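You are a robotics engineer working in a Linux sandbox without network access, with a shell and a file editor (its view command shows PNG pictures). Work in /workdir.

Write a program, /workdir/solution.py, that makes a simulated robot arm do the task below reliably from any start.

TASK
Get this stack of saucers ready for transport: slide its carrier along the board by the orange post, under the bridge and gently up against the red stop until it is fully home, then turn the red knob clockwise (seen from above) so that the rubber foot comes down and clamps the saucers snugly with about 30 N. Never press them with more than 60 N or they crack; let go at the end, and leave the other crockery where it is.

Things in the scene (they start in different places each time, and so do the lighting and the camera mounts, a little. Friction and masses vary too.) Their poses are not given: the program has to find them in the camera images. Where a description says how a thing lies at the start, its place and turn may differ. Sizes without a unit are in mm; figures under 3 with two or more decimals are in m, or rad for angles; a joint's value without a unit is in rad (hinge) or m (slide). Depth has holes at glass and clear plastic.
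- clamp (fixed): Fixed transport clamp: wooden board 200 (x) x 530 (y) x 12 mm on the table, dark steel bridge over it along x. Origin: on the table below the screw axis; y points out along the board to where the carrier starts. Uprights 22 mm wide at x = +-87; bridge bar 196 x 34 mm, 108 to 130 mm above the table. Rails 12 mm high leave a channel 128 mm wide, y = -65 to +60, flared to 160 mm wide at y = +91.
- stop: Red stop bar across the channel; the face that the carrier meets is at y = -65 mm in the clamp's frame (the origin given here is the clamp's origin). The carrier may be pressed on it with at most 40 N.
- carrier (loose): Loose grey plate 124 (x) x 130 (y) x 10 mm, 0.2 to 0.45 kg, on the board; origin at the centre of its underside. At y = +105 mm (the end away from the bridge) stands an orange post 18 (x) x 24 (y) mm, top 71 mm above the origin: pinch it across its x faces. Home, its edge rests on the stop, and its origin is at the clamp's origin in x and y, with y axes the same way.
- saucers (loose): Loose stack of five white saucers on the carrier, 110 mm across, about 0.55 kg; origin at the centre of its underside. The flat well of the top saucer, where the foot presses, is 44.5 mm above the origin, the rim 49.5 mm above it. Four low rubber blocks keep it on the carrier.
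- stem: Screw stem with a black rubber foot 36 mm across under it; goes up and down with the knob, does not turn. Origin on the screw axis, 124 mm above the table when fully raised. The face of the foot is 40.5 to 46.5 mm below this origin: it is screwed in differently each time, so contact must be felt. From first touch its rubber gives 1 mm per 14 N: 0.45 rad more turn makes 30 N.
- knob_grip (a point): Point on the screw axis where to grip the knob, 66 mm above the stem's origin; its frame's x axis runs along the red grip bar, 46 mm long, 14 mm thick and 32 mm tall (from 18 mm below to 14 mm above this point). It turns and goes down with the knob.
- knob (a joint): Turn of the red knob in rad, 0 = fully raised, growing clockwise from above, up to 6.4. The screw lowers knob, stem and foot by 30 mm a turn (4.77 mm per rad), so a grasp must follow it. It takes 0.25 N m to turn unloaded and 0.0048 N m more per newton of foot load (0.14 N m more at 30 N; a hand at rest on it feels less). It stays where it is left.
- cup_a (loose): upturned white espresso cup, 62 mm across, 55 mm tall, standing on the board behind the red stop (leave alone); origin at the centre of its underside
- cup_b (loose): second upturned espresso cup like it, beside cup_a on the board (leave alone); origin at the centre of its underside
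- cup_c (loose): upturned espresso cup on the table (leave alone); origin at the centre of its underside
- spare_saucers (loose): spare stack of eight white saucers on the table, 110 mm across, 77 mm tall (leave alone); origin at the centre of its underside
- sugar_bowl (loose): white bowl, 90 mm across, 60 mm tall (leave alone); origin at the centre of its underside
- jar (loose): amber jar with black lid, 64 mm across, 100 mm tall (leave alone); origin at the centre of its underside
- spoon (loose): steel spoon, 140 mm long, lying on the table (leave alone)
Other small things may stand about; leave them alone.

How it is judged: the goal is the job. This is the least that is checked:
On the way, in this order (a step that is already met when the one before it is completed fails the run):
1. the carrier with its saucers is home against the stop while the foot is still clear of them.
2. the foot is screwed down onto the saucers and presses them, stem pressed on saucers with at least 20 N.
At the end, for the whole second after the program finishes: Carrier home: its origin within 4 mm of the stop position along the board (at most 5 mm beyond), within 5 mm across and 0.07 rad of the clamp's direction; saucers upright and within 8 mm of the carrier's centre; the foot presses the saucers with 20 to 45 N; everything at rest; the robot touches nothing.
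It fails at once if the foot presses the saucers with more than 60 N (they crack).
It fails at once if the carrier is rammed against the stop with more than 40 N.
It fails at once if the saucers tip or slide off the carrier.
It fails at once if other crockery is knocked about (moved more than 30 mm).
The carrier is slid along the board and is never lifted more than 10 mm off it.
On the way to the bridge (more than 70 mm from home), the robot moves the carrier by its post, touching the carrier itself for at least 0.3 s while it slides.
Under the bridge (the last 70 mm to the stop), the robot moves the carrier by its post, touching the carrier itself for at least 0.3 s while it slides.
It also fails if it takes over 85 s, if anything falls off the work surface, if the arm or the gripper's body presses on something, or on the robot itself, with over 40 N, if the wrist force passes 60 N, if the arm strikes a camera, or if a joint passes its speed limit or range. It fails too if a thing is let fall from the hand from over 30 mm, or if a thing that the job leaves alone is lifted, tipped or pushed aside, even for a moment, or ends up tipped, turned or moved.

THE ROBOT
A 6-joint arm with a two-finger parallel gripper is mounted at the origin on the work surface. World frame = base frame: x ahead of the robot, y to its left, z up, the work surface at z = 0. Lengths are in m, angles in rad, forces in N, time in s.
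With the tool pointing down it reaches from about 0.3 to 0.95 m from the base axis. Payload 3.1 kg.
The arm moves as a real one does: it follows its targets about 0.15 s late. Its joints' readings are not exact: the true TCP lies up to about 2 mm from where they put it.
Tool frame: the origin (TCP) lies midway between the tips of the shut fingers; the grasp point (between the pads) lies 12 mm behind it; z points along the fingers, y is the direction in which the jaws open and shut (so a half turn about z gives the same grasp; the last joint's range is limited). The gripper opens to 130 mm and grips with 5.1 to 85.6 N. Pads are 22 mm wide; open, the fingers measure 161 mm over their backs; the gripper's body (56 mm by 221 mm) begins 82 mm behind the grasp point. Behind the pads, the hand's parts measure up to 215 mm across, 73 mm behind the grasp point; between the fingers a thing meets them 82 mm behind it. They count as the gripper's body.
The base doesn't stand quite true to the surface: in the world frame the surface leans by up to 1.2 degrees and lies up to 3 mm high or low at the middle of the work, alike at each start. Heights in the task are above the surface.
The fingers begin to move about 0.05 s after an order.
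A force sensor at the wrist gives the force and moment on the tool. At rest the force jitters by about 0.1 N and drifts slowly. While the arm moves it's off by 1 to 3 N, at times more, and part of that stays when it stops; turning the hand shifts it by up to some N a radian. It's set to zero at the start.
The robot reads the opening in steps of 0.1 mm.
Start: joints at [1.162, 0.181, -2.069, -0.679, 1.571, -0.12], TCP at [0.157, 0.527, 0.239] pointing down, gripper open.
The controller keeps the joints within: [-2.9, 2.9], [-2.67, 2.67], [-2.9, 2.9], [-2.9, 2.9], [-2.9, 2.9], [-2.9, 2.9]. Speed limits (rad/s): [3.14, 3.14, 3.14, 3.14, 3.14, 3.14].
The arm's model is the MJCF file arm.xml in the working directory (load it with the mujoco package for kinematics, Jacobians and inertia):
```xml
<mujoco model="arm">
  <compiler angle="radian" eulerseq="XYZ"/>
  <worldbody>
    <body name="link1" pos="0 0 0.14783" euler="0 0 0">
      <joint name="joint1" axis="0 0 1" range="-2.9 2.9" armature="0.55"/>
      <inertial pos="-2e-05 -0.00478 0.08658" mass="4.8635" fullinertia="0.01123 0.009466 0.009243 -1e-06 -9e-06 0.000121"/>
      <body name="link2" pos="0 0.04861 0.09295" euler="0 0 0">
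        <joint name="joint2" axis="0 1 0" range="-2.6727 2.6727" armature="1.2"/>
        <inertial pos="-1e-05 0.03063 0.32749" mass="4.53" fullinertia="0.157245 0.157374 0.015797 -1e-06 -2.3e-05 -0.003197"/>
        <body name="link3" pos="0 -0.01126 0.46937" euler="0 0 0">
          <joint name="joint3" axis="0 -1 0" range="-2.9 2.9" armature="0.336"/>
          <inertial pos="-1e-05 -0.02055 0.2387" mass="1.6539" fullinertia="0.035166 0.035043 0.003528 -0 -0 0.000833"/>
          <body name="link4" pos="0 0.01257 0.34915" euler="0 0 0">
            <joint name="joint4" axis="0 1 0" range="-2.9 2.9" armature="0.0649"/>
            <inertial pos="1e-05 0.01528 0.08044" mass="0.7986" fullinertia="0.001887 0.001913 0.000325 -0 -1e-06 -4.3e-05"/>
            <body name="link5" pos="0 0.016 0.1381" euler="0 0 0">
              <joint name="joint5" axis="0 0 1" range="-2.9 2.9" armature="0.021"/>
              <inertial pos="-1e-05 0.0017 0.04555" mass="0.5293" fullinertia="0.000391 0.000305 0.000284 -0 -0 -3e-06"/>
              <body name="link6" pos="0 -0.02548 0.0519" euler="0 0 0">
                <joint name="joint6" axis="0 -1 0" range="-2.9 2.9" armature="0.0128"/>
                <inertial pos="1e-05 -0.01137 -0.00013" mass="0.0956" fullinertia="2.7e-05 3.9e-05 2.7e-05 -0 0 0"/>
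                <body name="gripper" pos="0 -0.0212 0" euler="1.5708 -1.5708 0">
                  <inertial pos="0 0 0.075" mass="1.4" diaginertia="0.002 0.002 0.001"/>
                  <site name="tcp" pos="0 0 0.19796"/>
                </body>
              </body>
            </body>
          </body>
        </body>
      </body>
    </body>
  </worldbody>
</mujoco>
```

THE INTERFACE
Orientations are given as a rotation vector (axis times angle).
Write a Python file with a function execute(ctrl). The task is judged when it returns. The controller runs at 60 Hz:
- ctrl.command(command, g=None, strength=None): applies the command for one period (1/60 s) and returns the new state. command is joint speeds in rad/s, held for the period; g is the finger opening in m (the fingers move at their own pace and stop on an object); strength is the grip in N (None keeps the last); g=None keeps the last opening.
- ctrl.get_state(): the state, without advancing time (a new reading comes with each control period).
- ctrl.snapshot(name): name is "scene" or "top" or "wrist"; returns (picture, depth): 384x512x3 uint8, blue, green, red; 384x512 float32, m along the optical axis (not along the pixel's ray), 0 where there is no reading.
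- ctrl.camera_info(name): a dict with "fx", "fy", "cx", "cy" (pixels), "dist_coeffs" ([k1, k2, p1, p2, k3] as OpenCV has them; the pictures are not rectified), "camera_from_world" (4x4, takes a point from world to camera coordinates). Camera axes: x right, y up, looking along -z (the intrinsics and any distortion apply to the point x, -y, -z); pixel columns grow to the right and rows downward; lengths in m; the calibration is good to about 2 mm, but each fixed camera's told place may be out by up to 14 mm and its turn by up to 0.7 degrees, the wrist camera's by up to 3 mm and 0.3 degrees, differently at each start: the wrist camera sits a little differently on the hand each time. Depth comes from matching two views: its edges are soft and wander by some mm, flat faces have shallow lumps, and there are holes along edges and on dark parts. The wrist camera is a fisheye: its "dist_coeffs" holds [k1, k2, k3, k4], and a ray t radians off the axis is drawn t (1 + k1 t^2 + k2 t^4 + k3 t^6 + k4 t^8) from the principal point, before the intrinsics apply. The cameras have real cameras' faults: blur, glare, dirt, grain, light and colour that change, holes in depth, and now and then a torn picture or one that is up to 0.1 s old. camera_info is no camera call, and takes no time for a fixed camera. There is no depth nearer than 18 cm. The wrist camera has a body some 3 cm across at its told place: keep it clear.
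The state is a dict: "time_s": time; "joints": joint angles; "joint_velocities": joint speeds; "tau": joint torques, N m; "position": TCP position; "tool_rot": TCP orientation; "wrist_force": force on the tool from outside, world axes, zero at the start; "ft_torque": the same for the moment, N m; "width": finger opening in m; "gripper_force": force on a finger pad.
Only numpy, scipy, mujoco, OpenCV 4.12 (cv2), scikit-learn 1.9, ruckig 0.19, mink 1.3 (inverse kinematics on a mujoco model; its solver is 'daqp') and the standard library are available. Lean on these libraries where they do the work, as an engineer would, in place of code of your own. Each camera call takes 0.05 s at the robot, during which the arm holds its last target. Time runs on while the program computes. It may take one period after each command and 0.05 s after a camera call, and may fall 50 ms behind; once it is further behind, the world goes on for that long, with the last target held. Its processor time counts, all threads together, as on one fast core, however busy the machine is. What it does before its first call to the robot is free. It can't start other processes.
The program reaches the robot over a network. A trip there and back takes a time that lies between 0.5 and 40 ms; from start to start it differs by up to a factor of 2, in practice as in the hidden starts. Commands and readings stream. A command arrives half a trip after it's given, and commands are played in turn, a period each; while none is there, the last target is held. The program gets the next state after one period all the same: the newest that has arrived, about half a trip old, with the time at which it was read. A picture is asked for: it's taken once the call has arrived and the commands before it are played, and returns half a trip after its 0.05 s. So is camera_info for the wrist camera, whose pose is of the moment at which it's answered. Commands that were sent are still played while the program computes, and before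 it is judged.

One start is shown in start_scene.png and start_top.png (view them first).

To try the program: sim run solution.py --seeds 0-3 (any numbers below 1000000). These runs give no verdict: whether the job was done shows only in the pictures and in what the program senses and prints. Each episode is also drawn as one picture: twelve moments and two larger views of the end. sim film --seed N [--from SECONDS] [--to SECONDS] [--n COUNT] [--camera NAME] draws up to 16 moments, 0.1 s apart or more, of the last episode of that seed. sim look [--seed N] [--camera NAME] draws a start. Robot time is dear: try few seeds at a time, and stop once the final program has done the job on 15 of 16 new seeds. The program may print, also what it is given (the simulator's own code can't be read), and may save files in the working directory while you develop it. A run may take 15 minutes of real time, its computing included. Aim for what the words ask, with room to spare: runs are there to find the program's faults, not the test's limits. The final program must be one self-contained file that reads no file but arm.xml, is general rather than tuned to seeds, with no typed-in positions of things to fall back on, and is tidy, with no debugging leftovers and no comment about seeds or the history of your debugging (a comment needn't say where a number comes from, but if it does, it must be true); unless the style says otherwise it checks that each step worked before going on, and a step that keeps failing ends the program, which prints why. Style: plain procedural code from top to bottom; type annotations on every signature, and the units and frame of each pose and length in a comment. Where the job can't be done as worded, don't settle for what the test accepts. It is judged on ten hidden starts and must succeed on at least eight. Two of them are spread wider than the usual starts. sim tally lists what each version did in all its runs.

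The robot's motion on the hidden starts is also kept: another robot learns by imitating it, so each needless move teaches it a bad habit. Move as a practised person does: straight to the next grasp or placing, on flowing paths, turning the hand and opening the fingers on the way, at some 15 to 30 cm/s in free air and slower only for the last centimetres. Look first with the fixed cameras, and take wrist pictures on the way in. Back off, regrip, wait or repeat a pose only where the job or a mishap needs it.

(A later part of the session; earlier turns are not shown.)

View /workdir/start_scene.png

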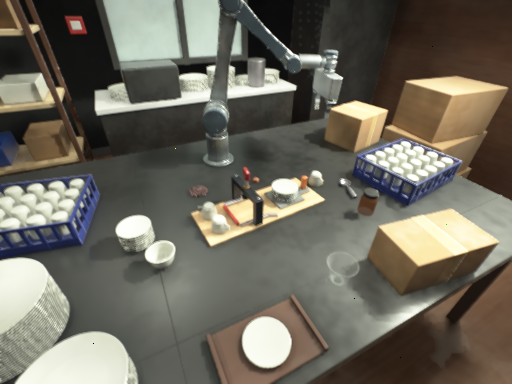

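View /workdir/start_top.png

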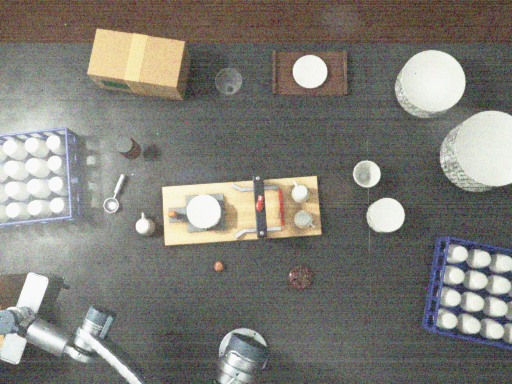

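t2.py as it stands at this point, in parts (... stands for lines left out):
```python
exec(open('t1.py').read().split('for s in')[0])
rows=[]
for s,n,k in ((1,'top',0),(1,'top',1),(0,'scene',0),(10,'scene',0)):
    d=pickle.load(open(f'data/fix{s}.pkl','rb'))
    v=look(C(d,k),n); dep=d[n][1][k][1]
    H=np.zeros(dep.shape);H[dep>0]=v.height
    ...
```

View /workdir/pics/film_13_0.png

```bash
cd /workdir; cat > pl.py <<'E'
import pickle,numpy as np,cv2,sys,mujoco
from scipy.spatial.transform import Rotation as Rot
np.set_printoptions(precision=4,suppress=True,linewidth=200)
COL=[(0,0,220),(0,150,0),(220,0,0),(0,0,0),(200,0,200),(0,160,200),(160,160,0),(120,120,120)]
def panel(curves,title,W=1600,H=260):
    im=np.full((H,W,3),255,np.uint8)
    x0=min(c[0].min() for c in curves);x1=max(c[0].max() for c in curves);y0=min(c[1].min() for c in curves);y1=max(c[1].max() for c in curves)+1e-9
    X=lambda x:60+(x-x0)/(x1-x0)*(W-70);Y=lambda y:H-20-(y-y0)/(y1-y0)*(H-35)
    def ticks(a,b,n):
        s=10**np.floor(np.log10((b-a)/n)); s*=min(k for k in(1,2,5,10) if (b-a)/(s*k)<=n); return np.arange(np.ceil(a/s),np.floor(b/s)+1)*s
    for t in ticks(x0,x1,W//70): cv2.line(im,(int(X(t)),0),(int(X(t)),H-20),(225,)*3); cv2.putText(im,'%g'%round(t,5),(int(X(t))-8,H-5),0,.4,(0,0,0))
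    for t in ticks(y0,y1,10): cv2.line(im,(60,int(Y(t))),(W,int(Y(t))),(225,)*3); cv2.putText(im,'%g'%round(t,5),(2,int(Y(t))+4),0,.4,(0,0,0))
    for i,(x,y) in enumerate(curves): cv2.polylines(im,[np.c_[X(x),Y(y)].astype(np.int32)],False,COL[i%8],1,cv2.LINE_AA)
    cv2.putText(im,title,(70,14),0,.5,(0,0,0)); return im
M=mujoco.MjModel.from_xml_path('arm.xml');D=mujoco.MjData(M)
def fk(q): D.qpos[:]=q; mujoco.mj_kinematics(M,D); return D.site_xpos[0].copy()
def load(s):
    d=pickle.load(open(f'data/run{s}.pkl','rb'));L=d['log']
    o={k:np.array([l[3][k] for l in L]) for k in L[0][3]}
    o['v']=np.array([l[0] for l in L]);o['qt']=o['joints'][0]+np.cumsum(o['v'],0)/60
    o['pt']=np.array([fk(q) for q in o['qt']]);o['d']=d;return o
if __name__=='__main__':
    o=load(sys.argv[1]);t=o['time_s']; m=(t>float(sys.argv[2]))&(t<float(sys.argv[3])) if len(sys.argv)>2 else t>0
    f=lambda a,n:panel([(t[m],c[m]) for c in np.atleast_2d(a.T)],n)
    cv2.imwrite('m.png',np.vstack([f(o['wrist_force'],'F'),f(o['ft_torque'][:,:2],'Txy'),f(o['ft_torque'][:,2],'Tz'),f(np.c_[o['width']*1e3,o['gripper_force']],'width,grip'),f(np.clip((o['pt']-o['position'])*1e3,-4,4),'target-pos mm'),f(o['joint_velocities'],'qd')]))
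    w=[p[2] for p in o['d']['pics'] if p[0]=='wrist']
    cv2.imwrite('w.png',np.vstack([np.hstack([p[0] for p in w]),np.hstack([cv2.applyColorMap(np.clip((p[1]-.15)*800,0,255).astype(np.uint8),cv2.COLORMAP_TURBO) for p in w])]))
E
python pl.py 0
```

View /workdir/m.png

View /workdir/w.png

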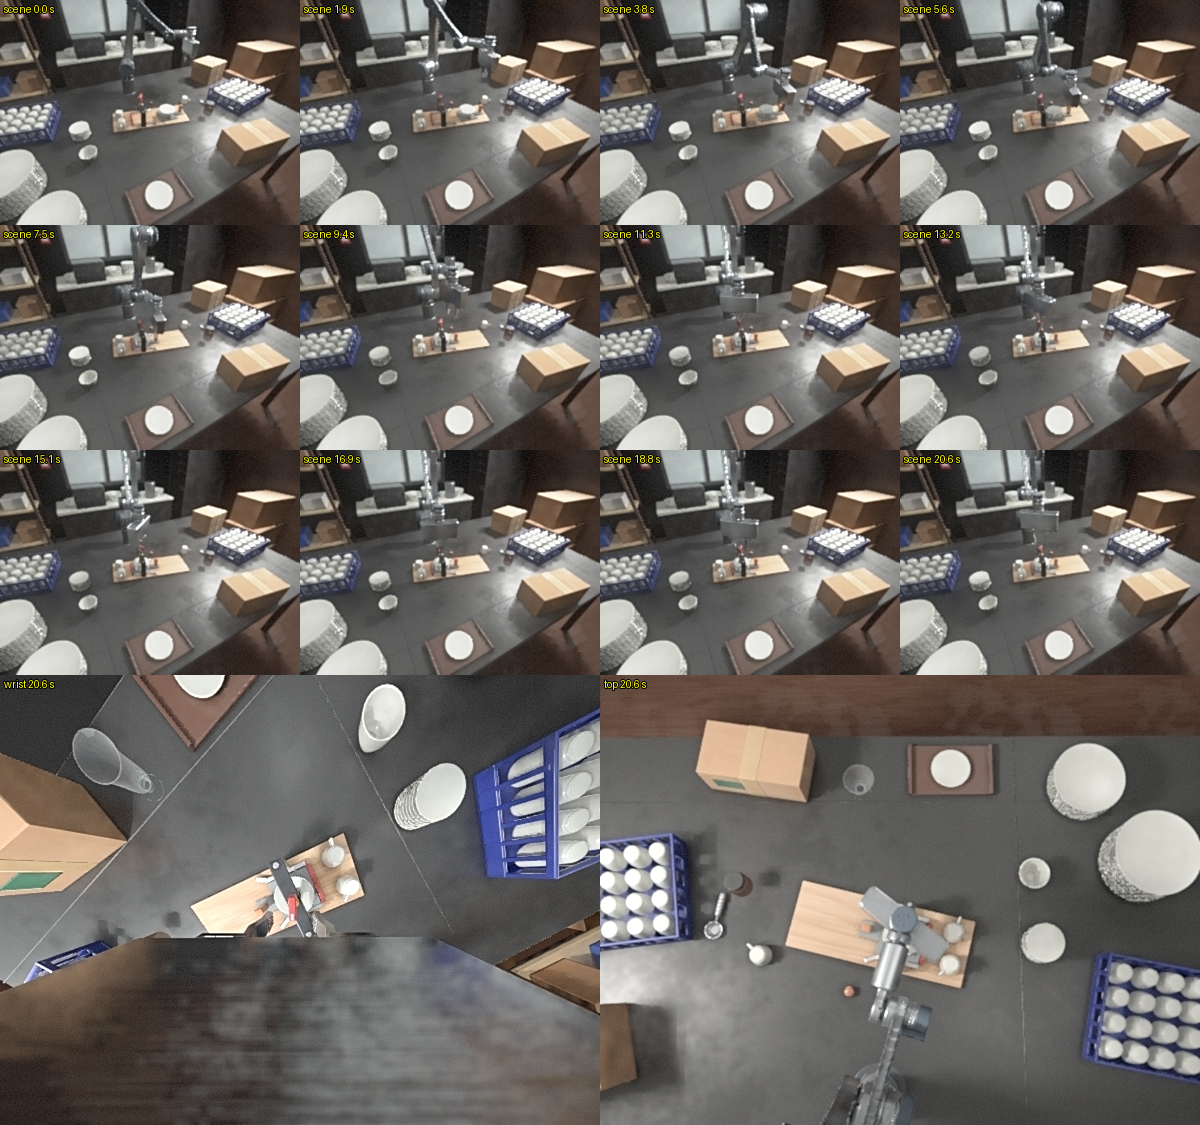

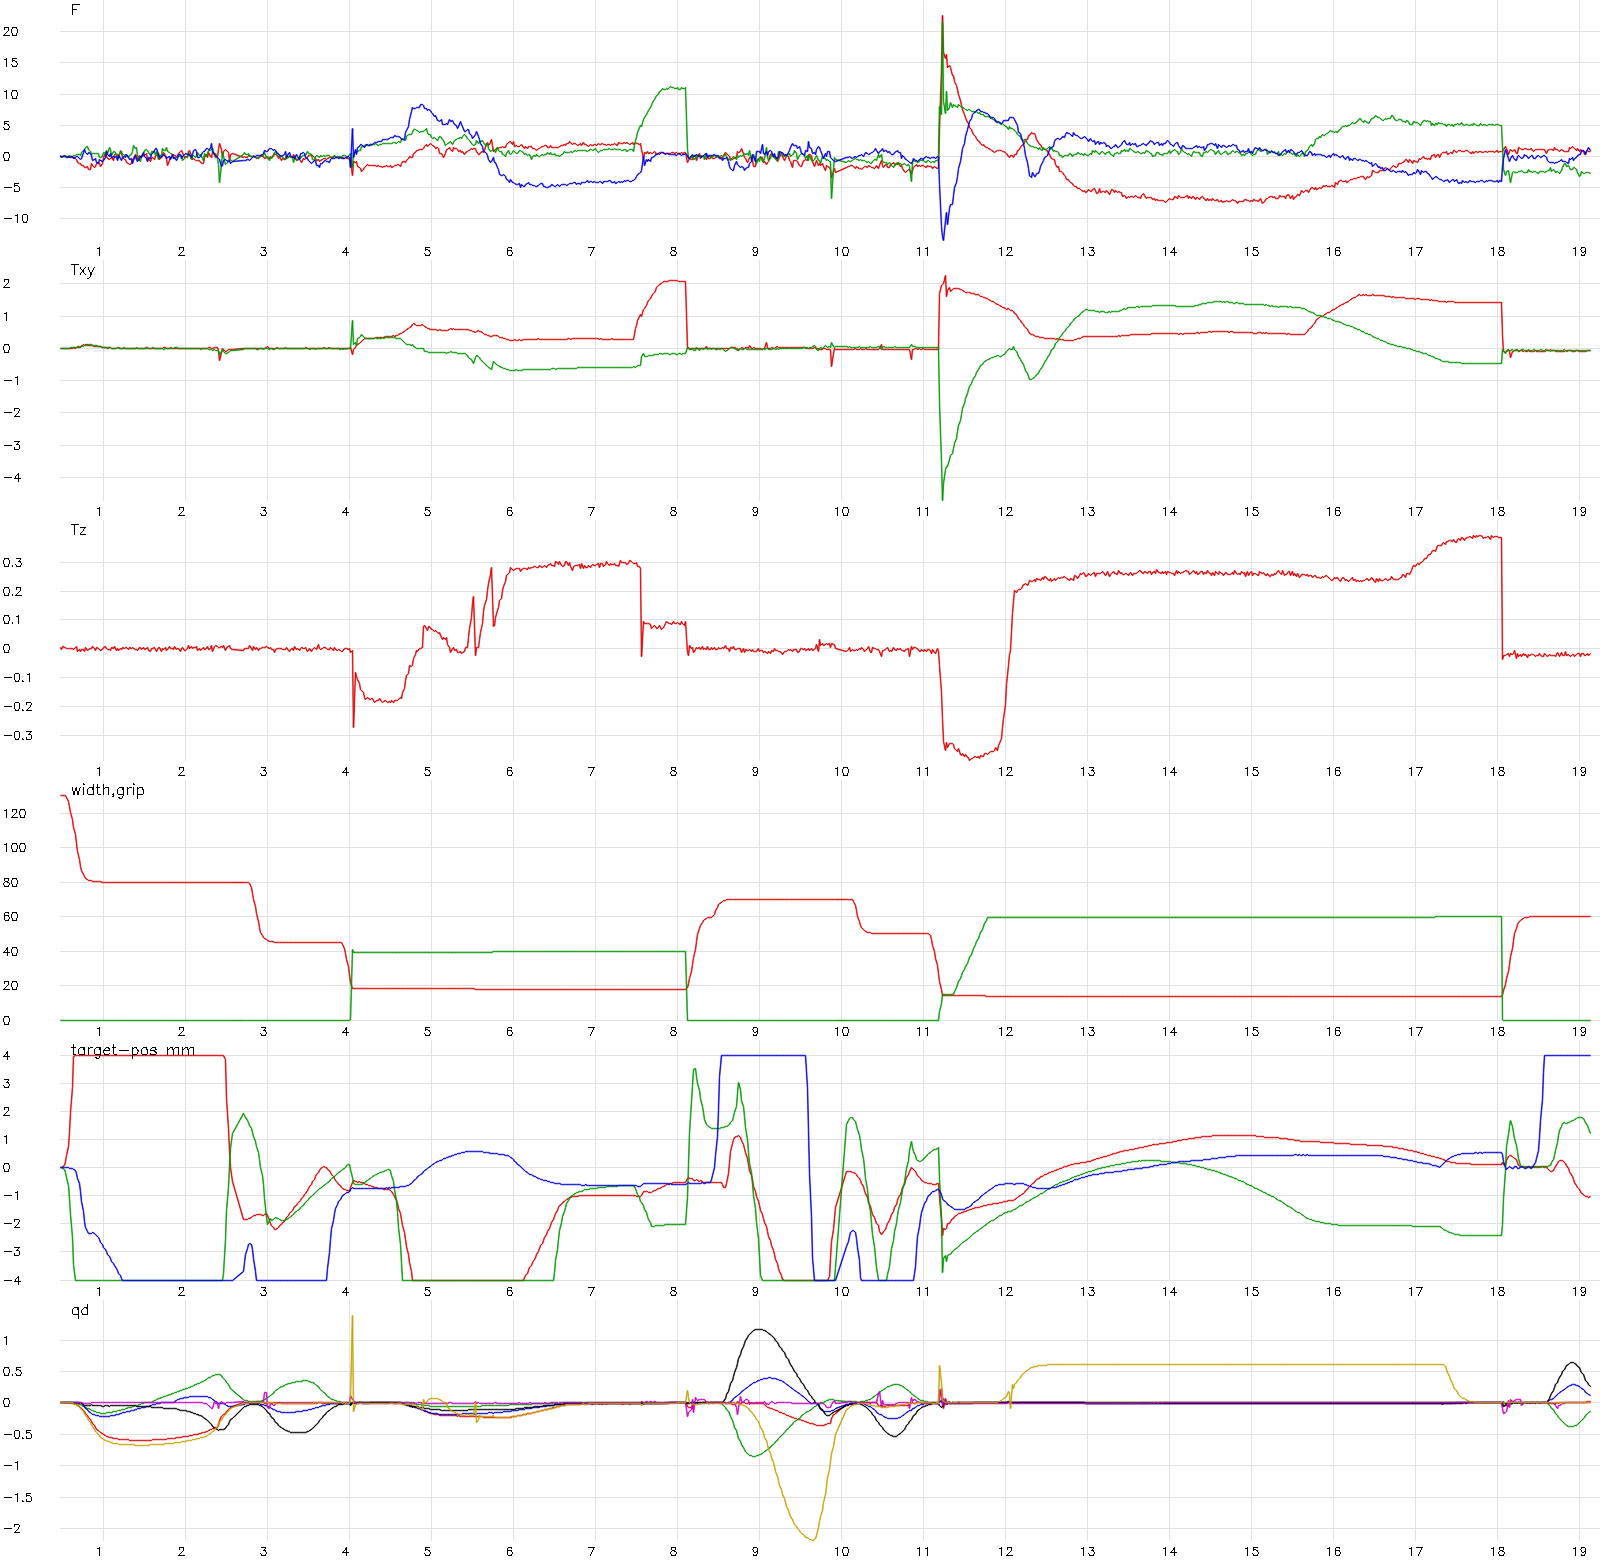

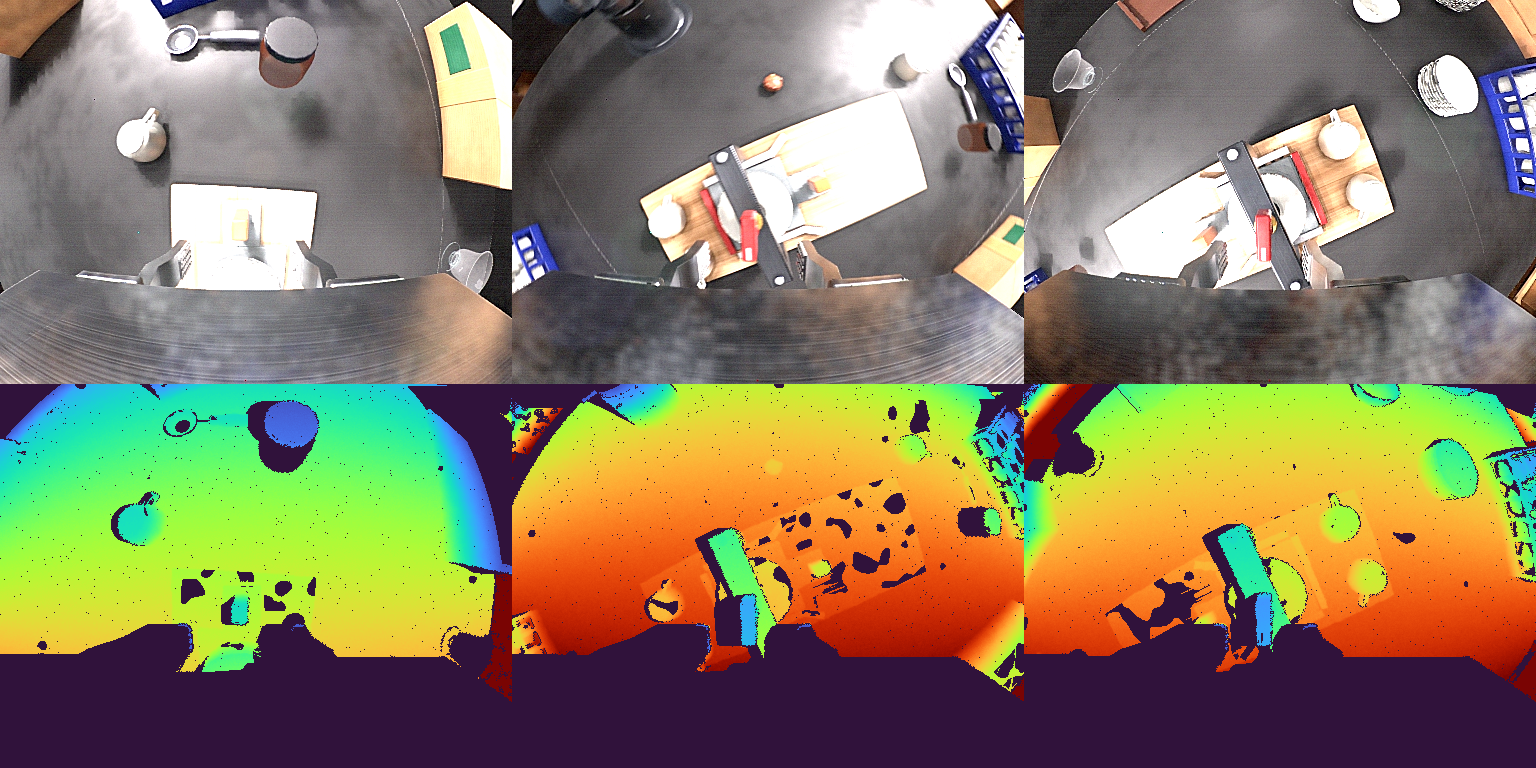

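```bash
cd /workdir; cat > solution.py <<'E'
"""Slide the saucer carrier home under the clamp's bridge, then screw the foot down to about 30 N.

Units are m, rad, s, N and N m. "World" is the robot's base frame.
A "height" is measured from the table; a "yaw" from world x, anticlockwise seen from above.
A "plane" is the table as (a, b, c), with world z = a x + b y + c.
A "pose" is [x, y, z, yaw, pitch, roll]: the TCP in the world frame (m), the yaw of the tool's x axis,
and the lean of the downward-pointing tool about world y and x (rad).
"""
from dataclasses import dataclass
from typing import Any

import cv2
import mujoco
import numpy as np
from scipy.interpolate import BPoly
from scipy.ndimage import gaussian_filter1d, map_coordinates
from scipy.optimize import least_squares
from scipy.spatial.transform import Rotation
from scipy.stats import siegelslopes

Array = np.ndarray

# Heights above the table, m.
BOARD_TOP = 0.012
SAUCER_TOP = 0.069
POST_TOP = 0.083
BRIDGE_TOP = 0.130
KNOB_TOP = 0.204  # when fully raised
POST_HOVER = 0.135  # of the TCP, for the wrist picture of the post
KNOB_HOVER = 0.230  # of the TCP, for the wrist picture of the knob

# Lengths in the things' own frames, m. A size is (length, thickness) seen from above.
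BOARD_WIDTH = 0.200
SAUCER_RADIUS = 0.055
BRIDGE_SIZE = np.array([0.196, 0.034])
POST_SIZE = np.array([0.024, 0.018])
KNOB_SIZE = np.array([0.046, 0.014])
POST_OFFSET = 0.105  # from the carrier's origin along its y axis
GRASP_DEPTH = 0.026  # of the TCP below the top of what it holds
LEAD = 0.030 / (2 * np.pi)  # descent of the knob per rad; also N m of torque per N of foot load

# Top-view grid over the arm's reach: cell size (m), world xy of cell (0, 0) (m), number of cells.
CELL = 0.004
GRID_CORNER = np.array([0.15, -0.70])
GRID_SHAPE = (215, 350)

# Motion.
DT = 1 / 60  # s
TRIES = 3
TRAVEL_SPEED = 0.28  # m/s
APPROACH_SPEED = 0.15  # m/s
SLIDE_SPEED = 0.13  # m/s
CREEP_SPEED = 0.010  # m/s, on meeting the stop
HAND_SPEED = 2.0  # rad/s, turning in free air
SCREW_SPEED = 0.8  # rad/s
JOINT_SPEED = 2.8  # rad/s, the most that any joint is given
WRIST_LIMIT = 2.85  # rad, how far the last joint is used either way
OPENING = 0.046  # m between the fingers, around the post or the knob
WIDE_OPENING = 0.075  # m between the fingers, clear of the camera's view and of the knob's ends
MAX_SKEW = 0.55  # rad by which the closing jaws may turn the knob on

# Forces.
POST_GRIP = 40.0  # N
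KNOB_GRIP = 65.0  # N
STOP_FORCE = 6.0  # N over the sliding friction that means contact
PUSH_LIMIT = 20.0  # N
WRIST_FORCE_LIMIT = 40.0  # N
STOP_WINDOW = 0.012  # m along the board, around where the stop was seen, in which it must be felt
GIVE = 0.0006  # m/s that the hand yields per N of unwanted force
LOAD_PER_RAD = 14000 * LEAD  # N of foot load per rad of knob after first touch
CLAMP_LOAD = 30.0  # N
TOUCH_LOAD = 9.0  # N; a smaller felt load is not taken for contact
LOAD_RANGE = (22.0, 42.0)  # N of felt load that count as snug


class StepFailed(Exception):
    """A step did not work; the message says why."""


@dataclass
class View:
    """One picture, with its depth turned into points."""
    picture: Array
    info: dict[str, Any]
    plane: Array  # the table as this camera sees it
    points: Array  # n x 3, world, m
    height: Array  # of each point above the table, m


@dataclass
class Layout:
    """Where the things are, as well as is known so far."""
    plane: Array  # the table
    origin: Array  # the clamp's origin, world xy, m
    board_yaw: float  # of the clamp's y axis, rad
    post: Array  # centre of the post, world xy, m
    carrier_yaw: float  # of the carrier's y axis, rad
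    knob_yaw: float  # of the grip bar, rad, up to a half turn


@dataclass
class Arm:
    """The robot, its model, the last target sent and the last state read."""
    ctrl: Any
    model: mujoco.MjModel
    data: mujoco.MjData
    joints: Array  # target joint angles, rad
    pose: Array  # target pose, world, m and rad
    state: dict[str, Any]


# ---------------------------------------------------------------- geometry

def heading(yaw: float) -> Array:
    """Unit vector in world xy at this yaw (rad)."""
    return np.array([np.cos(yaw), np.sin(yaw)])


def axes(yaw: float) -> Array:
    """Rows: the world xy unit vectors along this yaw (rad) and to its left."""
    return np.array([heading(yaw), heading(yaw + np.pi / 2)])


def nearest_turn(angle: float, near: float, period: float) -> float:
    """The angle, moved by whole periods to lie closest to near (all rad)."""
    return angle - period * round((angle - near) / period)


def normal(plane: Array) -> Array:
    """The table's upward unit normal, world axes."""
    up = np.array([-plane[0], -plane[1], 1.0])
    return up / np.linalg.norm(up)


def above(plane: Array, xy: Array, height: float) -> Array:
    """World points (m) with this world xy (m) at this height (m)."""
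    z = xy @ plane[:2] + plane[2] + height
    return np.concatenate([xy, np.asarray(z)[..., None]], axis=-1)


def pose_at(plane: Array, xy: Array, height: float, yaw: float) -> Array:
    """The world pose square to the table with this world xy (m), height (m) and yaw (rad)."""
    return np.concatenate([above(plane, xy, height), [yaw, -plane[0], plane[1]]])


def raised(pose: Array, rise: float) -> Array:
    """The world pose moved up world z by rise (m)."""
    return pose + np.array([0, 0, rise, 0, 0, 0])


def long_axis(xy: Array) -> float:
    """Yaw (rad, up to a half turn) along which world xy points (m) spread most."""
    axis = np.linalg.eigh(np.cov(xy.T))[1][:, 1]
    return float(np.arctan2(axis[1], axis[0]))


def fit_box(xy: Array, yaw: float) -> tuple[Array, Array]:
    """Centre (world xy, m) and size (m) of the rectangle at this yaw (rad) around world xy points (m)."""
    low, high = np.percentile(xy @ axes(yaw).T, [2, 98], axis=0)
    return (low + high) / 2 @ axes(yaw), high - low


def circle_errors(circle: Array, xy: Array) -> Array:
    """Distances (m) of world xy points (m) from a circle given as world x, y and radius (m)."""
    return np.linalg.norm(xy - circle[:2], axis=1) - circle[2]


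# ---------------------------------------------------------------- seeing

def lens(info: dict[str, Any]) -> tuple[Any, Array, Array]:
    """OpenCV's module for this kind of lens, the camera matrix (pixels) and the distortion."""
    matrix = np.array([[info["fx"], 0, info["cx"]], [0, info["fy"], info["cy"]], [0, 0, 1.0]])
    coeffs = np.asarray(info["dist_coeffs"], float)
    return cv2.fisheye if len(coeffs) == 4 else cv2, matrix, coeffs


def unproject(info: dict[str, Any], depth: Array) -> Array:
    """World points (n x 3, m) of the pixels that have a depth (m along the optical axis)."""
    rows, cols = np.nonzero(depth > 0)
    module, matrix, coeffs = lens(info)
    rays = module.undistortPoints(np.column_stack([cols, rows]).astype(float)[:, None], matrix, coeffs)[:, 0]
    local = np.column_stack([rays[:, 0], -rays[:, 1], -np.ones(len(rays))]) * depth[rows, cols, None]
    world_from_camera = np.linalg.inv(info["camera_from_world"])
    return local @ world_from_camera[:3, :3].T + world_from_camera[:3, 3]


def project(info: dict[str, Any], points: Array) -> Array:
    """Pixel columns and rows (n x 2) of world points (n x 3, m)."""
    camera_from_world = np.asarray(info["camera_from_world"])
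    local = (points @ camera_from_world[:3, :3].T + camera_from_world[:3, 3]) * [1, -1, -1]
    module, matrix, coeffs = lens(info)
    return module.projectPoints(local[:, None], np.zeros(3), np.zeros(3), matrix, coeffs)[0][:, 0]


def fit_table(points: Array) -> Array:
    """The plane near world z = 0 on which most of the world points (m) lie."""
    sample = points[::23]
    sample = sample[(np.abs(sample[:, 2]) < 0.06) & (np.hypot(sample[:, 0], sample[:, 1]) < 1.1)]
    if len(sample) < 300:
        raise StepFailed("the table is not in the picture")
    terms = np.column_stack([sample[:, :2], np.ones(len(sample))])
    triples = np.random.default_rng(0).integers(len(sample), size=(120, 3))
    planes = (np.linalg.pinv(terms[triples]) @ sample[triples, 2:])[..., 0]
    plane = planes[np.argmax((np.abs(planes @ terms.T - sample[:, 2]) < 0.002).sum(axis=1))]
    for _ in range(4):
        near = np.abs(terms @ plane - sample[:, 2]) < 0.005
        plane = np.linalg.lstsq(terms[near], sample[near, 2], rcond=None)[0]
    return plane


def look(ctrl: Any, camera: str, frames: int) -> View:
    """Take the median of some pictures and measure its points from the table."""
    pictures, depths = zip(*(ctrl.snapshot(camera) for _ in range(frames)))
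    info = ctrl.camera_info(camera)
    picture, depth = pictures[0], depths[0]
    if frames > 1:
        picture = np.median(pictures, axis=0)
        depth = np.ma.median(np.ma.masked_equal(depths, 0), axis=0).filled(0)
    if not depth.any():
        raise StepFailed(f"the {camera} camera gives no depth")
    points = unproject(info, depth)
    plane = fit_table(points)
    return View(picture, info, plane, points, points[:, 2] - points[:, :2] @ plane[:2] - plane[2])


def layer(view: View, low: float, high: float) -> Array:
    """World xy (n x 2, m) of the points between two heights (m)."""
    return view.points[(view.height > low) & (view.height < high), :2]


def occupancy(xy: Array) -> Array:
    """Top-view grid that is 1 where these world xy points (m) lie."""
    cells = np.round((xy - GRID_CORNER) / CELL).astype(int)
    cells = cells[((cells >= 0) & (cells < GRID_SHAPE)).all(axis=1)]
    grid = np.zeros(GRID_SHAPE, np.float32)
    grid[cells[:, 0], cells[:, 1]] = 1
    return cv2.morphologyEx(grid, cv2.MORPH_CLOSE, np.ones((3, 3)))


def match(grid: Array, shape: Array, surround: Array) -> Array:
    """For each cell, how full a shape centred there is, less how full its surround is."""
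    kernel = shape / shape.sum() - surround / surround.sum()
    return cv2.filter2D(grid, -1, kernel.astype(np.float32), borderType=cv2.BORDER_REPLICATE)


def find_bridge(view: View) -> tuple[Array, float]:
    """Centre (world xy, m) and yaw (rad, up to a half turn) of the bridge bar."""
    xy = layer(view, BRIDGE_TOP - 0.02, KNOB_TOP + 0.02)
    grid = occupancy(xy)
    offsets = np.moveaxis(np.mgrid[-32:33, -32:33], 0, -1) * CELL  # world xy from a trial centre, m
    best, centre, yaw = 0.0, np.zeros(2), 0.0
    for trial in np.arange(0, np.pi, np.pi / 30):
        outside = (np.abs(offsets @ axes(trial).T) - BRIDGE_SIZE / 2).max(axis=-1)  # m from the outline
        _, score, _, cell = cv2.minMaxLoc(match(grid, outside < 0, (outside > 0.004) & (outside < 0.024)))
        if score > best:
            best, centre, yaw = score, GRID_CORNER + CELL * np.array(cell[::-1]), trial
    if best < 0.6:
        raise StepFailed("the clamp's bridge is not in the picture")
    for _ in range(2):
        bar = xy[(np.abs((xy - centre) @ axes(yaw).T) < BRIDGE_SIZE / 2 + 0.012).all(axis=1)]
        yaw = long_axis(bar)
        centre, _ = fit_box(bar, yaw)
    return centre, yaw


def find_saucers(view: View, bridge: Array, bridge_yaw: float) -> Array:
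    """Centre (world xy, m) of the stack on the board, given the bridge (world xy, m; yaw, rad)."""
    xy = layer(view, SAUCER_TOP - 0.018, SAUCER_TOP + 0.018)
    outside = np.hypot(*np.mgrid[-20:21, -20:21]) * CELL - SAUCER_RADIUS  # m from the rim
    scores = match(occupancy(xy), (outside < 0) & (outside > -0.02), (outside > 0.002) & (outside < 0.02))
    offsets = GRID_CORNER + CELL * np.moveaxis(np.indices(GRID_SHAPE), 0, -1) - bridge  # world xy, m
    on_board = (np.abs(offsets @ axes(bridge_yaw).T) < [0.06, 0.25]).all(axis=-1)
    _, score, _, cell = cv2.minMaxLoc(scores * on_board)
    if score < 0.5:
        raise StepFailed("no saucers are seen on the board")
    centre = GRID_CORNER + CELL * np.array(cell[::-1])
    stack = xy[np.linalg.norm(xy - centre, axis=1) < SAUCER_RADIUS + 0.012]
    rim = cv2.convexHull(stack.astype(np.float32))[:, 0]
    return least_squares(circle_errors, [*centre, SAUCER_RADIUS], args=(rim,), loss="cauchy", f_scale=0.001).x[:2]


def find_top(view: View, name: str, guess: Array, reach: float, height: float, size: Array) -> tuple[Array, float]:
    """World xy points (m) on the top of a small free-standing thing, and their height (m).

    The thing has about this height and size (m) and stands within reach (m) of guess (world xy, m).
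    """
    diagonal = float(np.linalg.norm(size))  # m
    chosen = np.flatnonzero(np.abs(view.height - height) < 0.022)
    chosen = chosen[np.linalg.norm(view.points[chosen, :2] - guess, axis=1) < reach + 2 * diagonal]
    xy, heights = view.points[chosen, :2], view.height[chosen]
    span = int((reach + 2 * diagonal) / CELL) + 2
    cells = tuple((np.round((xy - guess) / CELL).astype(int) + span).T)
    grid = np.zeros((2 * span + 1, 2 * span + 1), np.uint8)
    grid[cells] = 1
    labels = cv2.connectedComponents(cv2.dilate(grid, np.ones((2, 2))))[1][cells]
    best = np.zeros(len(xy), bool)
    for label in np.unique(labels):
        blob = labels == label
        centre, radius = cv2.minEnclosingCircle(xy[blob].astype(np.float32))
        if blob.sum() > best.sum() and 2 * radius < diagonal + 0.02 and np.linalg.norm(centre - guess) < reach:
            best = blob
    if best.sum() < 10:
        raise StepFailed(f"the {name} is not in the picture")
    top = float(np.percentile(heights[best], 70))
    return xy[best & (heights > top - 0.014)], top


def fit_board(view: View, point: Array, yaw: float, span: tuple[float, float]) -> tuple[Array, float]:
    """Refine the board's centre line (a world xy point on it, m; its yaw, rad) from its long edges.

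    The stretch that is used runs from span[0] to span[1] (m) along the line from the point.
    Unless both edges show clearly, the line is returned as it was given.
    """
    along = np.linspace(*span, 40)  # m from the point
    outward = np.arange(-0.02, 0.0201, 0.0005)  # m from where an edge is expected
    forward, left = axes(yaw)
    red = cv2.GaussianBlur(view.picture[..., 2].astype(np.float32), (0, 0), 0.7)
    edges = []  # m to the left of where each edge is expected
    for side in (-1, 1):
        xy = point + along[:, None, None] * forward + side * (BOARD_WIDTH / 2 + outward)[:, None] * left
        pixels = project(view.info, above(view.plane, xy.reshape(-1, 2), BOARD_TOP))
        profiles = map_coordinates(red, pixels.T[::-1], order=1, mode="nearest").reshape(xy.shape[:2])
        gradients = gaussian_filter1d(profiles, 3, axis=1, order=1, mode="nearest")
        edges.append(side * outward[gradients.argmin(axis=1)])
    clear = np.abs(edges[1] - edges[0]) < 0.004
    if clear.mean() < 0.4:
        return point, yaw
    slope, shift = siegelslopes(np.mean(edges, axis=0)[clear], along[clear])
    return point + shift * left, yaw + float(slope)


def read_layout(view: View) -> Layout:
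    """Find the clamp, the carrier and the knob in a fixed camera's view."""
    bridge, bridge_yaw = find_bridge(view)  # world xy, m; rad
    saucers = find_saucers(view, bridge, bridge_yaw)  # world xy, m
    board_yaw = nearest_turn(bridge_yaw + np.pi / 2, np.arctan2(*(saucers - bridge)[::-1]), np.pi)
    origin, board_yaw = fit_board(view, bridge - BRIDGE_TOP * normal(view.plane)[:2], board_yaw, (-0.15, 0.30))
    post_top, _ = find_top(view, "post", saucers + POST_OFFSET * heading(board_yaw), 0.04, POST_TOP, POST_SIZE)
    post = post_top.mean(axis=0)  # world xy, m
    if abs(np.linalg.norm(post - saucers) - POST_OFFSET) > 0.012:
        raise StepFailed("the post and the saucers do not fit one carrier")
    knob_top, _ = find_top(view, "knob", bridge, 0.02, KNOB_TOP, KNOB_SIZE)
    return Layout(view.plane, origin, board_yaw, post, np.arctan2(*(post - saucers)[::-1]), long_axis(knob_top))


# ---------------------------------------------------------------- moving

def connect(ctrl: Any) -> Arm:
    """Load the arm's model and start its target where the arm stands."""
    model = mujoco.MjModel.from_xml_path("arm.xml")
    state = ctrl.get_state()
    angles = (Rotation.from_rotvec(state["tool_rot"]) * Rotation.from_rotvec([np.pi, 0, 0])).as_euler("zyx")
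    pose = np.concatenate([state["position"], angles])  # world, m and rad
    return Arm(ctrl, model, mujoco.MjData(model), np.array(state["joints"]), pose, state)


def solve_joints(arm: Arm, pose: Array) -> Array:
    """Joint angles (rad) for a world pose, by Newton steps from the present target.

    The joints' ranges are not applied, so that the result shows how far a pose lies outside them.
    """
    goal = Rotation.from_euler("zyx", pose[3:]).as_matrix() * [1, -1, -1]
    joints, jacobian, tcp = arm.joints.copy(), np.zeros((6, 6)), arm.data.site("tcp")
    for _ in range(60):
        arm.data.qpos[:] = joints
        mujoco.mj_kinematics(arm.model, arm.data)
        mujoco.mj_comPos(arm.model, arm.data)
        turn = Rotation.from_matrix(goal @ tcp.xmat.reshape(3, 3).T).as_rotvec()
        error = np.concatenate([pose[:3] - tcp.xpos, turn])  # world axes, m and rad
        if np.abs(error).max() < 2e-6:
            return joints
        mujoco.mj_jacSite(arm.model, arm.data, jacobian[:3], jacobian[3:], tcp.id)
        change = np.linalg.solve(jacobian, error)
        joints += change * min(1.0, 0.3 / np.abs(change).max())
    raise StepFailed("the place is out of the arm's reach")


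def step(arm: Arm, pose: Array, opening: float | None = None, strength: float | None = None) -> None:
    """Move the target to a nearby world pose in one period, with a finger opening (m) and grip (N)."""
    speeds = np.clip((solve_joints(arm, pose) - arm.joints) / DT, -JOINT_SPEED, JOINT_SPEED)
    arm.state = arm.ctrl.command(speeds, opening, strength)
    arm.joints, arm.pose = arm.joints + speeds * DT, pose.copy()
    if np.linalg.norm(arm.state["wrist_force"]) > WRIST_FORCE_LIMIT:
        raise StepFailed("the hand has met something hard")


def glide(arm: Arm, controls: list[Array], speed: float, opening: float) -> None:
    """Follow the Bezier curve with these world poses as control points, and come to rest at the last.

    The TCP goes at up to speed (m/s), slower in bends, while the fingers go to the opening (m).
    """
    curve = BPoly(np.array([arm.pose, *controls])[:, None], [0, 1])
    knots = np.linspace(0, 1, 200)
    tangent, bend = curve(knots, 1), curve(knots, 2)
    stride = np.linalg.norm(tangent[:, :3], axis=1) + 1e-9  # m per unit of the curve's parameter
    swerve = np.linalg.norm(np.cross(tangent[:, :3], bend[:, :3]), axis=1) / stride
    sideways_acceleration = 1.0  # m/s^2
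    pace = np.max([stride / speed, np.abs(tangent[:, 3]) / HAND_SPEED, np.sqrt(swerve / sideways_acceleration)], 0)
    times = np.concatenate([[0], np.cumsum((pace[1:] + pace[:-1]) / 2 * np.diff(knots))])  # s
    rates = np.convolve(np.ones(int(times[-1] / DT) + 1), np.hanning(27)[1:-1])
    for pose in curve(np.interp(np.cumsum(rates) / rates.sum() * times[-1], times, knots)):
        step(arm, pose, opening)
    for _ in range(30):
        if np.abs(arm.state["joint_velocities"]).max() < 0.025:
            break
        step(arm, arm.pose)


def give_way(force: Array, slack: float) -> Array:
    """One period's change of pose (world, m) that yields to what a world force has over slack (N)."""
    return np.concatenate([(force - np.clip(force, -slack, slack)) * GIVE * DT, np.zeros(3)])


def pinch(arm: Arm, thickness: float, strength: float) -> bool:
    """Close softly, centring on the thing, then firmly (N); True if it is this thick (m)."""
    unloaded = np.array(arm.state["wrist_force"])  # world, N
    for opening in np.geomspace(OPENING, thickness - 0.002, 24):
        step(arm, arm.pose + give_way(arm.state["wrist_force"] - unloaded, 1.0), opening, 12.0)
    for grip in np.linspace(12.0, strength, 14):
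        step(arm, arm.pose + give_way(arm.state["wrist_force"] - unloaded, 1.0), 0.0, grip)
    return abs(arm.state["width"] - thickness) < 0.004


def release(arm: Arm, opening: float) -> None:
    """Open the fingers to this opening (m), and return as soon as they are nearly there."""
    for _ in range(60):
        step(arm, arm.pose, opening)
        if arm.state["width"] > opening - 0.012:
            return
    raise StepFailed("the fingers do not open")


# ---------------------------------------------------------------- the job

def survey(ctrl: Any) -> Layout:
    """Find the things with a fixed camera."""
    for camera in ("top", "top", "scene", "scene"):
        try:
            return read_layout(look(ctrl, camera, 3))
        except StepFailed as failure:
            print(f"{camera} camera: {failure}")
    raise StepFailed("the fixed cameras do not find the clamp and its carrier")


def sight(arm: Arm, name: str, reach: float, height: float, size: Array) -> tuple[View, Array, float]:
    """The wrist view of the thing below the hand, the world xy points (m) on its top and their height (m).

    The thing has about this height and size (m) and stands within reach (m) of the TCP's world xy.
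    """
    for attempt in range(TRIES + 1):
        if attempt > 1:
            glide(arm, [raised(arm.pose, 0.03)], APPROACH_SPEED, WIDE_OPENING)
        try:
            view = look(arm.ctrl, "wrist", 3 if attempt else 1)
            xy, top = find_top(view, name, arm.pose[:2], reach, height, size)
            if cv2.contourArea(cv2.convexHull(xy.astype(np.float32))) > 0.75 * size.prod():
                return view, xy, top
            print(f"wrist camera: only part of the {name} shows")
        except StepFailed as failure:
            print(f"wrist camera: {failure}")
    raise StepFailed(f"the wrist camera does not find the {name}")


def grasp_post(arm: Arm, layout: Layout) -> Array:
    """Pinch the post, correcting the layout on the way in; returns the unloaded wrist force (world, N)."""
    yaw = nearest_turn(layout.carrier_yaw, arm.pose[3], 2 * np.pi)  # the camera is away from the bridge
    hover = pose_at(layout.plane, layout.post, POST_HOVER, yaw)  # world pose
    glide(arm, [raised(hover, 0.09), hover], TRAVEL_SPEED, WIDE_OPENING)
    for _ in range(TRIES):
        view, xy, _ = sight(arm, "post", 0.05, POST_TOP, POST_SIZE)
        post, _ = fit_box(xy, yaw)  # world xy, m
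        out = heading(layout.board_yaw)
        distance = (layout.post - layout.origin) @ out  # m along the clamp's y axis
        beside_post = layout.origin + distance * out + post - layout.post  # on the centre line, world xy, m
        beside_post, _ = fit_board(view, beside_post, layout.board_yaw, (-0.05, 0.03))
        print('DBG post', post - layout.post, 'board', beside_post - distance * out - layout.origin - post + layout.post, fit_box(xy, yaw)[1], 'cyaw', round(yaw - layout.board_yaw, 3), view.plane)
        layout.plane, layout.origin, layout.post = view.plane, beside_post - distance * out, post
        grasp = pose_at(layout.plane, post, POST_TOP - GRASP_DEPTH, yaw)  # world pose
        glide(arm, [raised(grasp, 0.06), raised(grasp, 0.04), grasp], APPROACH_SPEED, OPENING)
        unloaded = np.array(arm.state["wrist_force"])
        if pinch(arm, POST_SIZE[1], POST_GRIP):
            return unloaded
        print("the fingers missed the post")
        release(arm, OPENING)
        glide(arm, [pose_at(layout.plane, post, POST_HOVER, yaw)], APPROACH_SPEED, WIDE_OPENING)
    raise StepFailed("the post cannot be grasped")


def push(arm: Arm, home: Array, out: Array, unloaded: Array) -> float:
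    """Push the held carrier towards the world pose home until it meets something.

    out is the change of pose per m along the clamp's y axis; unloaded is the wrist force with nothing
    held (world, N). Returns how far short of home (m along that axis) the push ended.
    """
    length = (arm.pose - home)[:2] @ out[:2]  # m to go
    misfit = arm.pose - home - length * out  # pose off the centre line, world, m and rad
    yielded = np.zeros(6)  # pose given up to the rails and the board, world, m
    left, speed, resistance = length, 0.0, []
    while left > -2 * STOP_WINDOW:
        braking = np.sqrt(CREEP_SPEED ** 2 + 0.3 * max(left - 0.005, 0))  # m/s
        speed = min(speed + 0.35 * DT, SLIDE_SPEED, braking)
        left -= speed * DT
        aligned = min((length - left) / 0.04, 1.0)  # the carrier is straight before the rails narrow
        force = arm.state["wrist_force"] - unloaded  # world, N
        resistance.append(force @ out[:3])
        yielded += give_way(force - resistance[-1] * out[:3], 2.0)
        step(arm, home + left * out + misfit * (1 + np.cos(np.pi * aligned)) / 2 + yielded)
        felt = left < STOP_WINDOW and min(resistance[-3:]) > np.median(resistance) + STOP_FORCE
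        if felt or resistance[-1] > PUSH_LIMIT:
            break
    print('DBG stop', round(left, 4), np.array([resistance[-1], np.median(resistance)]), yielded[:3])
    return left


def slide_home(arm: Arm, layout: Layout, unloaded: Array) -> None:
    """Slide the held carrier against the stop and let go; unloaded is the free wrist force (world, N)."""
    direction = heading(layout.board_yaw)
    out = np.array([*direction, direction @ layout.plane[:2], 0, 0, 0])  # world pose per m of clamp y
    height = POST_TOP - GRASP_DEPTH  # m
    lean = height * normal(layout.plane)[:2]  # world xy of the TCP from the post's foot, m
    yaw = nearest_turn(layout.board_yaw, arm.pose[3], 2 * np.pi)
    home = pose_at(layout.plane, layout.origin + POST_OFFSET * direction + lean, height, yaw)  # world pose
    for _ in range(TRIES):
        short = push(arm, home, out, unloaded)  # m
        if abs(arm.state["width"] - POST_SIZE[1]) > 0.006:
            raise StepFailed("the post has slipped in the fingers")
        if short < -STOP_WINDOW:
            raise StepFailed("the stop was not felt where it was seen")
        if short < STOP_WINDOW:
            layout.origin = arm.state["position"][:2] - POST_OFFSET * direction - lean
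            release(arm, OPENING)
            return
        print(f"the carrier caught {1000 * short:.0f} mm short of the stop")
        glide(arm, [arm.pose + 0.025 * out], SLIDE_SPEED, 0.0)
    raise StepFailed("the carrier keeps catching short of the stop")


def knob_grasp_yaw(arm: Arm, over_knob: Array, knob_yaw: float) -> float:
    """The hand's yaw (rad) on a grip bar at knob_yaw (rad) that leaves the most clockwise travel.

    over_knob is a world pose above the knob. If the square grasp lies a little beyond the last joint's
    range, the hand stays at the end of the range and the closing jaws turn the bar on, clockwise.
    """
    wound_back = over_knob[3] + solve_joints(arm, over_knob)[5] + WRIST_LIMIT  # yaw, rad
    return min(nearest_turn(knob_yaw, wound_back + MAX_SKEW - np.pi / 2, np.pi), wound_back)


def grasp_knob(arm: Arm, layout: Layout) -> dict[str, Any]:
    """Arch over from the post and pinch the knob; returns the state just before the fingers closed."""
    axis = layout.origin + KNOB_TOP * normal(layout.plane)[:2]  # world xy of the knob, m
    hover = pose_at(layout.plane, axis, KNOB_HOVER, arm.pose[3])  # world pose
    hover[3] = knob_grasp_yaw(arm, hover, layout.knob_yaw)
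    climb = hover[2] - arm.pose[2]  # m; the wide hand turns mostly once it is above the knob
    controls = [raised(arm.pose, 0.7 * climb), raised(arm.pose, climb + 0.03), raised(hover, 0.035), hover]
    glide(arm, controls, TRAVEL_SPEED, WIDE_OPENING)
    for _ in range(TRIES):
        _, xy, top = sight(arm, "knob", 0.02, KNOB_TOP, KNOB_SIZE)
        knob_yaw = long_axis(xy)
        centre, _ = fit_box(xy, knob_yaw)  # world xy, m
        if np.linalg.norm(centre - axis) > 0.015:
            raise StepFailed("the carrier does not stand under the screw")
        yaw = knob_grasp_yaw(arm, arm.pose, knob_yaw)
        print('DBG knob', centre - axis, fit_box(xy, knob_yaw)[1], 'top,dyaw,skew,start', np.array([top, nearest_turn(knob_yaw - layout.knob_yaw, 0, np.pi), nearest_turn(knob_yaw - yaw, 0, np.pi), nearest_turn(layout.board_yaw + np.pi / 2 - knob_yaw, 0, np.pi)]))
        grasp = pose_at(layout.plane, centre, top - GRASP_DEPTH, yaw)  # world pose
        glide(arm, [raised(grasp, 0.05), raised(grasp, 0.04), grasp], APPROACH_SPEED, OPENING)
        unloaded = arm.state
        if pinch(arm, KNOB_SIZE[1], KNOB_GRIP):
            return unloaded
        print("the fingers missed the knob")
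        release(arm, OPENING)
        glide(arm, [pose_at(layout.plane, centre, KNOB_HOVER, yaw)], APPROACH_SPEED, WIDE_OPENING)
    raise StepFailed("the knob cannot be grasped")


def felt_load(angles: Array, torques: Array) -> float:
    """Foot load (N) at the last of these angles (rad), from the torques (N m) met while turning.

    The torque is level until the foot touches and then climbs at a known rate; this fits that corner.
    """
    recent = angles > angles[-1] - 1.2
    behind, torques = angles[-1] - angles[recent], torques[recent]  # rad before the last angle
    trials = np.arange(0, max(behind[0] - 0.3, 0.001), 0.005)  # rad since first touch
    residuals = torques - LEAD * LOAD_PER_RAD * np.maximum(trials[:, None] - behind, 0)
    return float(LOAD_PER_RAD * trials[residuals.var(axis=1).argmin()])


def turn_knob(arm: Arm, up: Array, unloaded: dict[str, Any], end: float) -> float:
    """Screw the held knob down until the load is right or the last joint is at end (rad).

    up is the screw's axis (world); unloaded is a state with nothing held. Returns the felt load (N).
    """
    lever = arm.model.site("tcp").pos[2]  # m along tool z from the force sensor to the TCP
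    start, goal, speed, load = arm.joints[5], end, 0.0, 0.0
    angles, torques = [], []
    for _ in range(round(12 / DT)):
        angle, turning = arm.state["joints"][5], arm.state["joint_velocities"][5] > 0.1
        tool_z = Rotation.from_rotvec(arm.state["tool_rot"]).as_matrix()[:, 2]  # world axes
        moment = arm.state["ft_torque"] - unloaded["ft_torque"]  # world, N m
        thrust = (arm.state["wrist_force"] - unloaded["wrist_force"]) @ up  # N; leaning on the screw helps it
        if turning and angle > start + 0.2:
            angles.append(angle)
            torques.append(LEAD * thrust - moment @ tool_z)
            load = felt_load(np.array(angles), np.array(torques))
            goal = min(angle + (CLAMP_LOAD - load) / LOAD_PER_RAD, end) if load > TOUCH_LOAD else end
        left = max(goal - arm.joints[5], 0.0)  # rad
        if left < 0.005 and not turning:
            print('DBG turn', np.array([angle - start, arm.joints[5] - angle, np.median(torques), load]))
            return load
        if torques and np.median(torques[-5:]) > np.median(torques) + LEAD * 50:
            raise StepFailed("the knob is much too hard to turn")
        speed = min(speed + 3 * DT, SCREW_SPEED, np.sqrt(8 * left), left / DT)
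        screw = np.concatenate([-LEAD * up, [-1, 0, 0]])  # world pose per rad of knob
        sideways = np.cross(moment, tool_z) / lever  # world, N; drifts less than the force reading
        step(arm, arm.pose + screw * speed * DT + give_way(sideways, 0.3) + give_way(thrust * up / 2, 0.5))
    raise StepFailed("the knob does not finish turning")


def clamp_saucers(arm: Arm, layout: Layout, unloaded: dict[str, Any]) -> float:
    """Screw the foot onto the saucers; unloaded is a state with nothing held. Returns the load (N)."""
    up = normal(layout.plane)
    longest_turn = 4.2  # rad, from fully raised with the foot screwed in furthest, and a little more
    end = arm.joints[5] + longest_turn  # last joint, rad
    load = 0.0
    if end > WRIST_LIMIT:
        # Two strokes are needed. The first is short, so that contact is felt without a break in the second.
        load = turn_knob(arm, up, unloaded, np.pi - WRIST_LIMIT)
        release(arm, WIDE_OPENING)
        glide(arm, [arm.pose + [0, 0, 0, np.pi, 0, 0]], APPROACH_SPEED, WIDE_OPENING)
        unloaded, end = arm.state, end - np.pi
        if not pinch(arm, KNOB_SIZE[1], KNOB_GRIP):
            raise StepFailed("the knob cannot be grasped for the second stroke")
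    if load > TOUCH_LOAD:
        raise StepFailed("the foot met something too early")
    load = turn_knob(arm, up, unloaded, end)
    if not LOAD_RANGE[0] < load < LOAD_RANGE[1]:
        raise StepFailed(f"the foot presses with about {load:.0f} N, not {CLAMP_LOAD:.0f} N")
    return load


def execute(ctrl: Any) -> None:
    """Do the whole job, or stop and say why not."""
    arm = connect(ctrl)
    try:
        layout = survey(ctrl)
        unloaded_force = grasp_post(arm, layout)
        slide_home(arm, layout, unloaded_force)
        unloaded_state = grasp_knob(arm, layout)
        load = clamp_saucers(arm, layout, unloaded_state)
        release(arm, OPENING)
        glide(arm, [raised(arm.pose, 0.05)], APPROACH_SPEED, WIDE_OPENING)
        print(f"done: the carrier is home and the foot presses with about {load:.0f} N")
    except StepFailed as failure:
        ctrl.command(np.zeros(6), WIDE_OPENING)
        print(f"stopped: {failure}")
E
sed -i "s/    try: _execute(r)/    try: _execute(r); r.snapshot('wrist'); r.camera_info('wrist')/" wrap.txt
cat > t3.py <<'E'
import pickle
from solution import *
np.set_printoptions(precision=4,suppress=True,linewidth=220)
class C:
    def __init__(s,d): s.d=d;s.k=0
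    def snapshot(s,n): s.k+=1; return s.d[n][1][s.k%2]
    def camera_info(s,n): return s.d[n][0]
for s in range(12):
    d=pickle.load(open(f'data/fix{s}.pkl','rb'))
    for n in('top','scene'):
        try:
            l=read_layout(look(C(d),n,2)); print(s,n,l.origin,axes(l.board_yaw)@(l.post-l.origin),np.array([l.board_yaw,l.carrier_yaw,l.knob_yaw%np.pi]))
        except StepFailed as e: print(s,n,e)
# clearance of a generous hand outline from knob and bridge on the arch
for dy in (0.6,1.1,1.6,-1.5):
    p0=np.array([0,.105,.057,np.pi/2,0,0]);h=np.array([0,0,.23,np.pi/2+dy,0,0]);c=.173
    cv=BPoly(np.array([p0,raised(p0,.7*c),raised(p0,c+.03),raised(h,.035),h])[:,None],[0,1]);best=1
    for p in cv(np.linspace(0,1,100)):
        for z in np.linspace(0,.12,25):
            hw=np.interp(z,[0,.025,.06],[.053,.06,.111]);ht=np.interp(z,[0,.06,.08],[.011,.015,.028])
            P=np.array([(a,b) for a in np.linspace(-ht,ht,5) for b in np.linspace(-hw,hw,31)])@axes(p[3])+p[:2]
            best=min(best,np.hypot(np.maximum(np.linalg.norm(P,axis=1)-.024,0),max(p[2]+z-.204,0)).min())
    print(dy,best)
E
python t3.py
```

```text
0 top [ 0.4412 -0.065 ] [0.2914 0.002 ] [1.32   1.4255 2.4957]
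0 scene [ 0.4444 -0.07  ] [0.2905 0.0017] [1.3483 1.2646 2.4977]
1 top [0.4282 0.0312] [ 0.28   -0.0004] [1.7954 1.7793 2.9722]
1 scene [0.45   0.0099] [0.2717 0.0081] [1.7804 1.7357 2.8883]
2 top [ 0.6152 -0.0611] [ 0.2867 -0.0107] [1.3623 1.302  2.4912]
2 scene [ 0.6045 -0.0536] [ 0.2814 -0.013 ] [1.3815 1.2069 2.3096]
3 top [ 0.5796 -0.1896] [0.2741 0.0033] [1.6106 1.6018 2.6965]
3 scene the post is not in the picture
4 top [ 0.6376 -0.142 ] [ 0.2755 -0.0111] [1.3513 1.2852 2.4964]
4 scene [ 0.6486 -0.1501] [ 0.2759 -0.0066] [1.3805 1.2422 2.4982]
5 top [0.4297 0.0218] [ 0.2779 -0.0037] [1.4542 1.3654 2.8972]
5 scene [0.4343 0.0123] [ 0.276  -0.0017] [1.4727 1.2896 2.6325]
6 top [ 0.6596 -0.2479] [0.2674 0.0054] [1.7128 1.7743 2.8592]
6 scene [ 0.6705 -0.2416] [0.2632 0.0061] [1.7168 1.7435 2.7343]
7 top [ 0.5604 -0.2121] [ 0.276  -0.0132] [1.5795 1.5465 2.6255]
7 scene [ 0.5473 -0.2011] [ 0.2744 -0.0175] [1.5677 1.3851 2.7306]
8 top [ 0.4995 -0.1263] [ 0.2757 -0.009 ] [1.7108 1.7091 2.7196]
8 scene [ 0.5155 -0.1182] [ 0.2763 -0.0103] [1.7126 1.5979 2.6797]
9 top [ 0.5867 -0.1953] [0.2868 0.0029] [1.7055 1.7804 2.93  ]
9 scene [ 0.5699 -0.1937] [0.2912 0.0086] [1.7111 1.7436 2.9385]
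10 top [ 0.5856 -0.2388] [0.2686 0.006 ] [1.3912 1.4704 2.3846]
10 scene the knob is not in the picture
11 top [ 0.5593 -0.0934] [ 0.2782 -0.0243] [1.4046 1.2613 2.7232]
11 scene [ 0.5741 -0.1038] [ 0.278  -0.0198] [1.421  1.2332 2.7624]
0.6 0.026000000000000023
1.1 0.026000000000000023
1.6 0.026000000000000023
-1.5 0.026000000000000023
```

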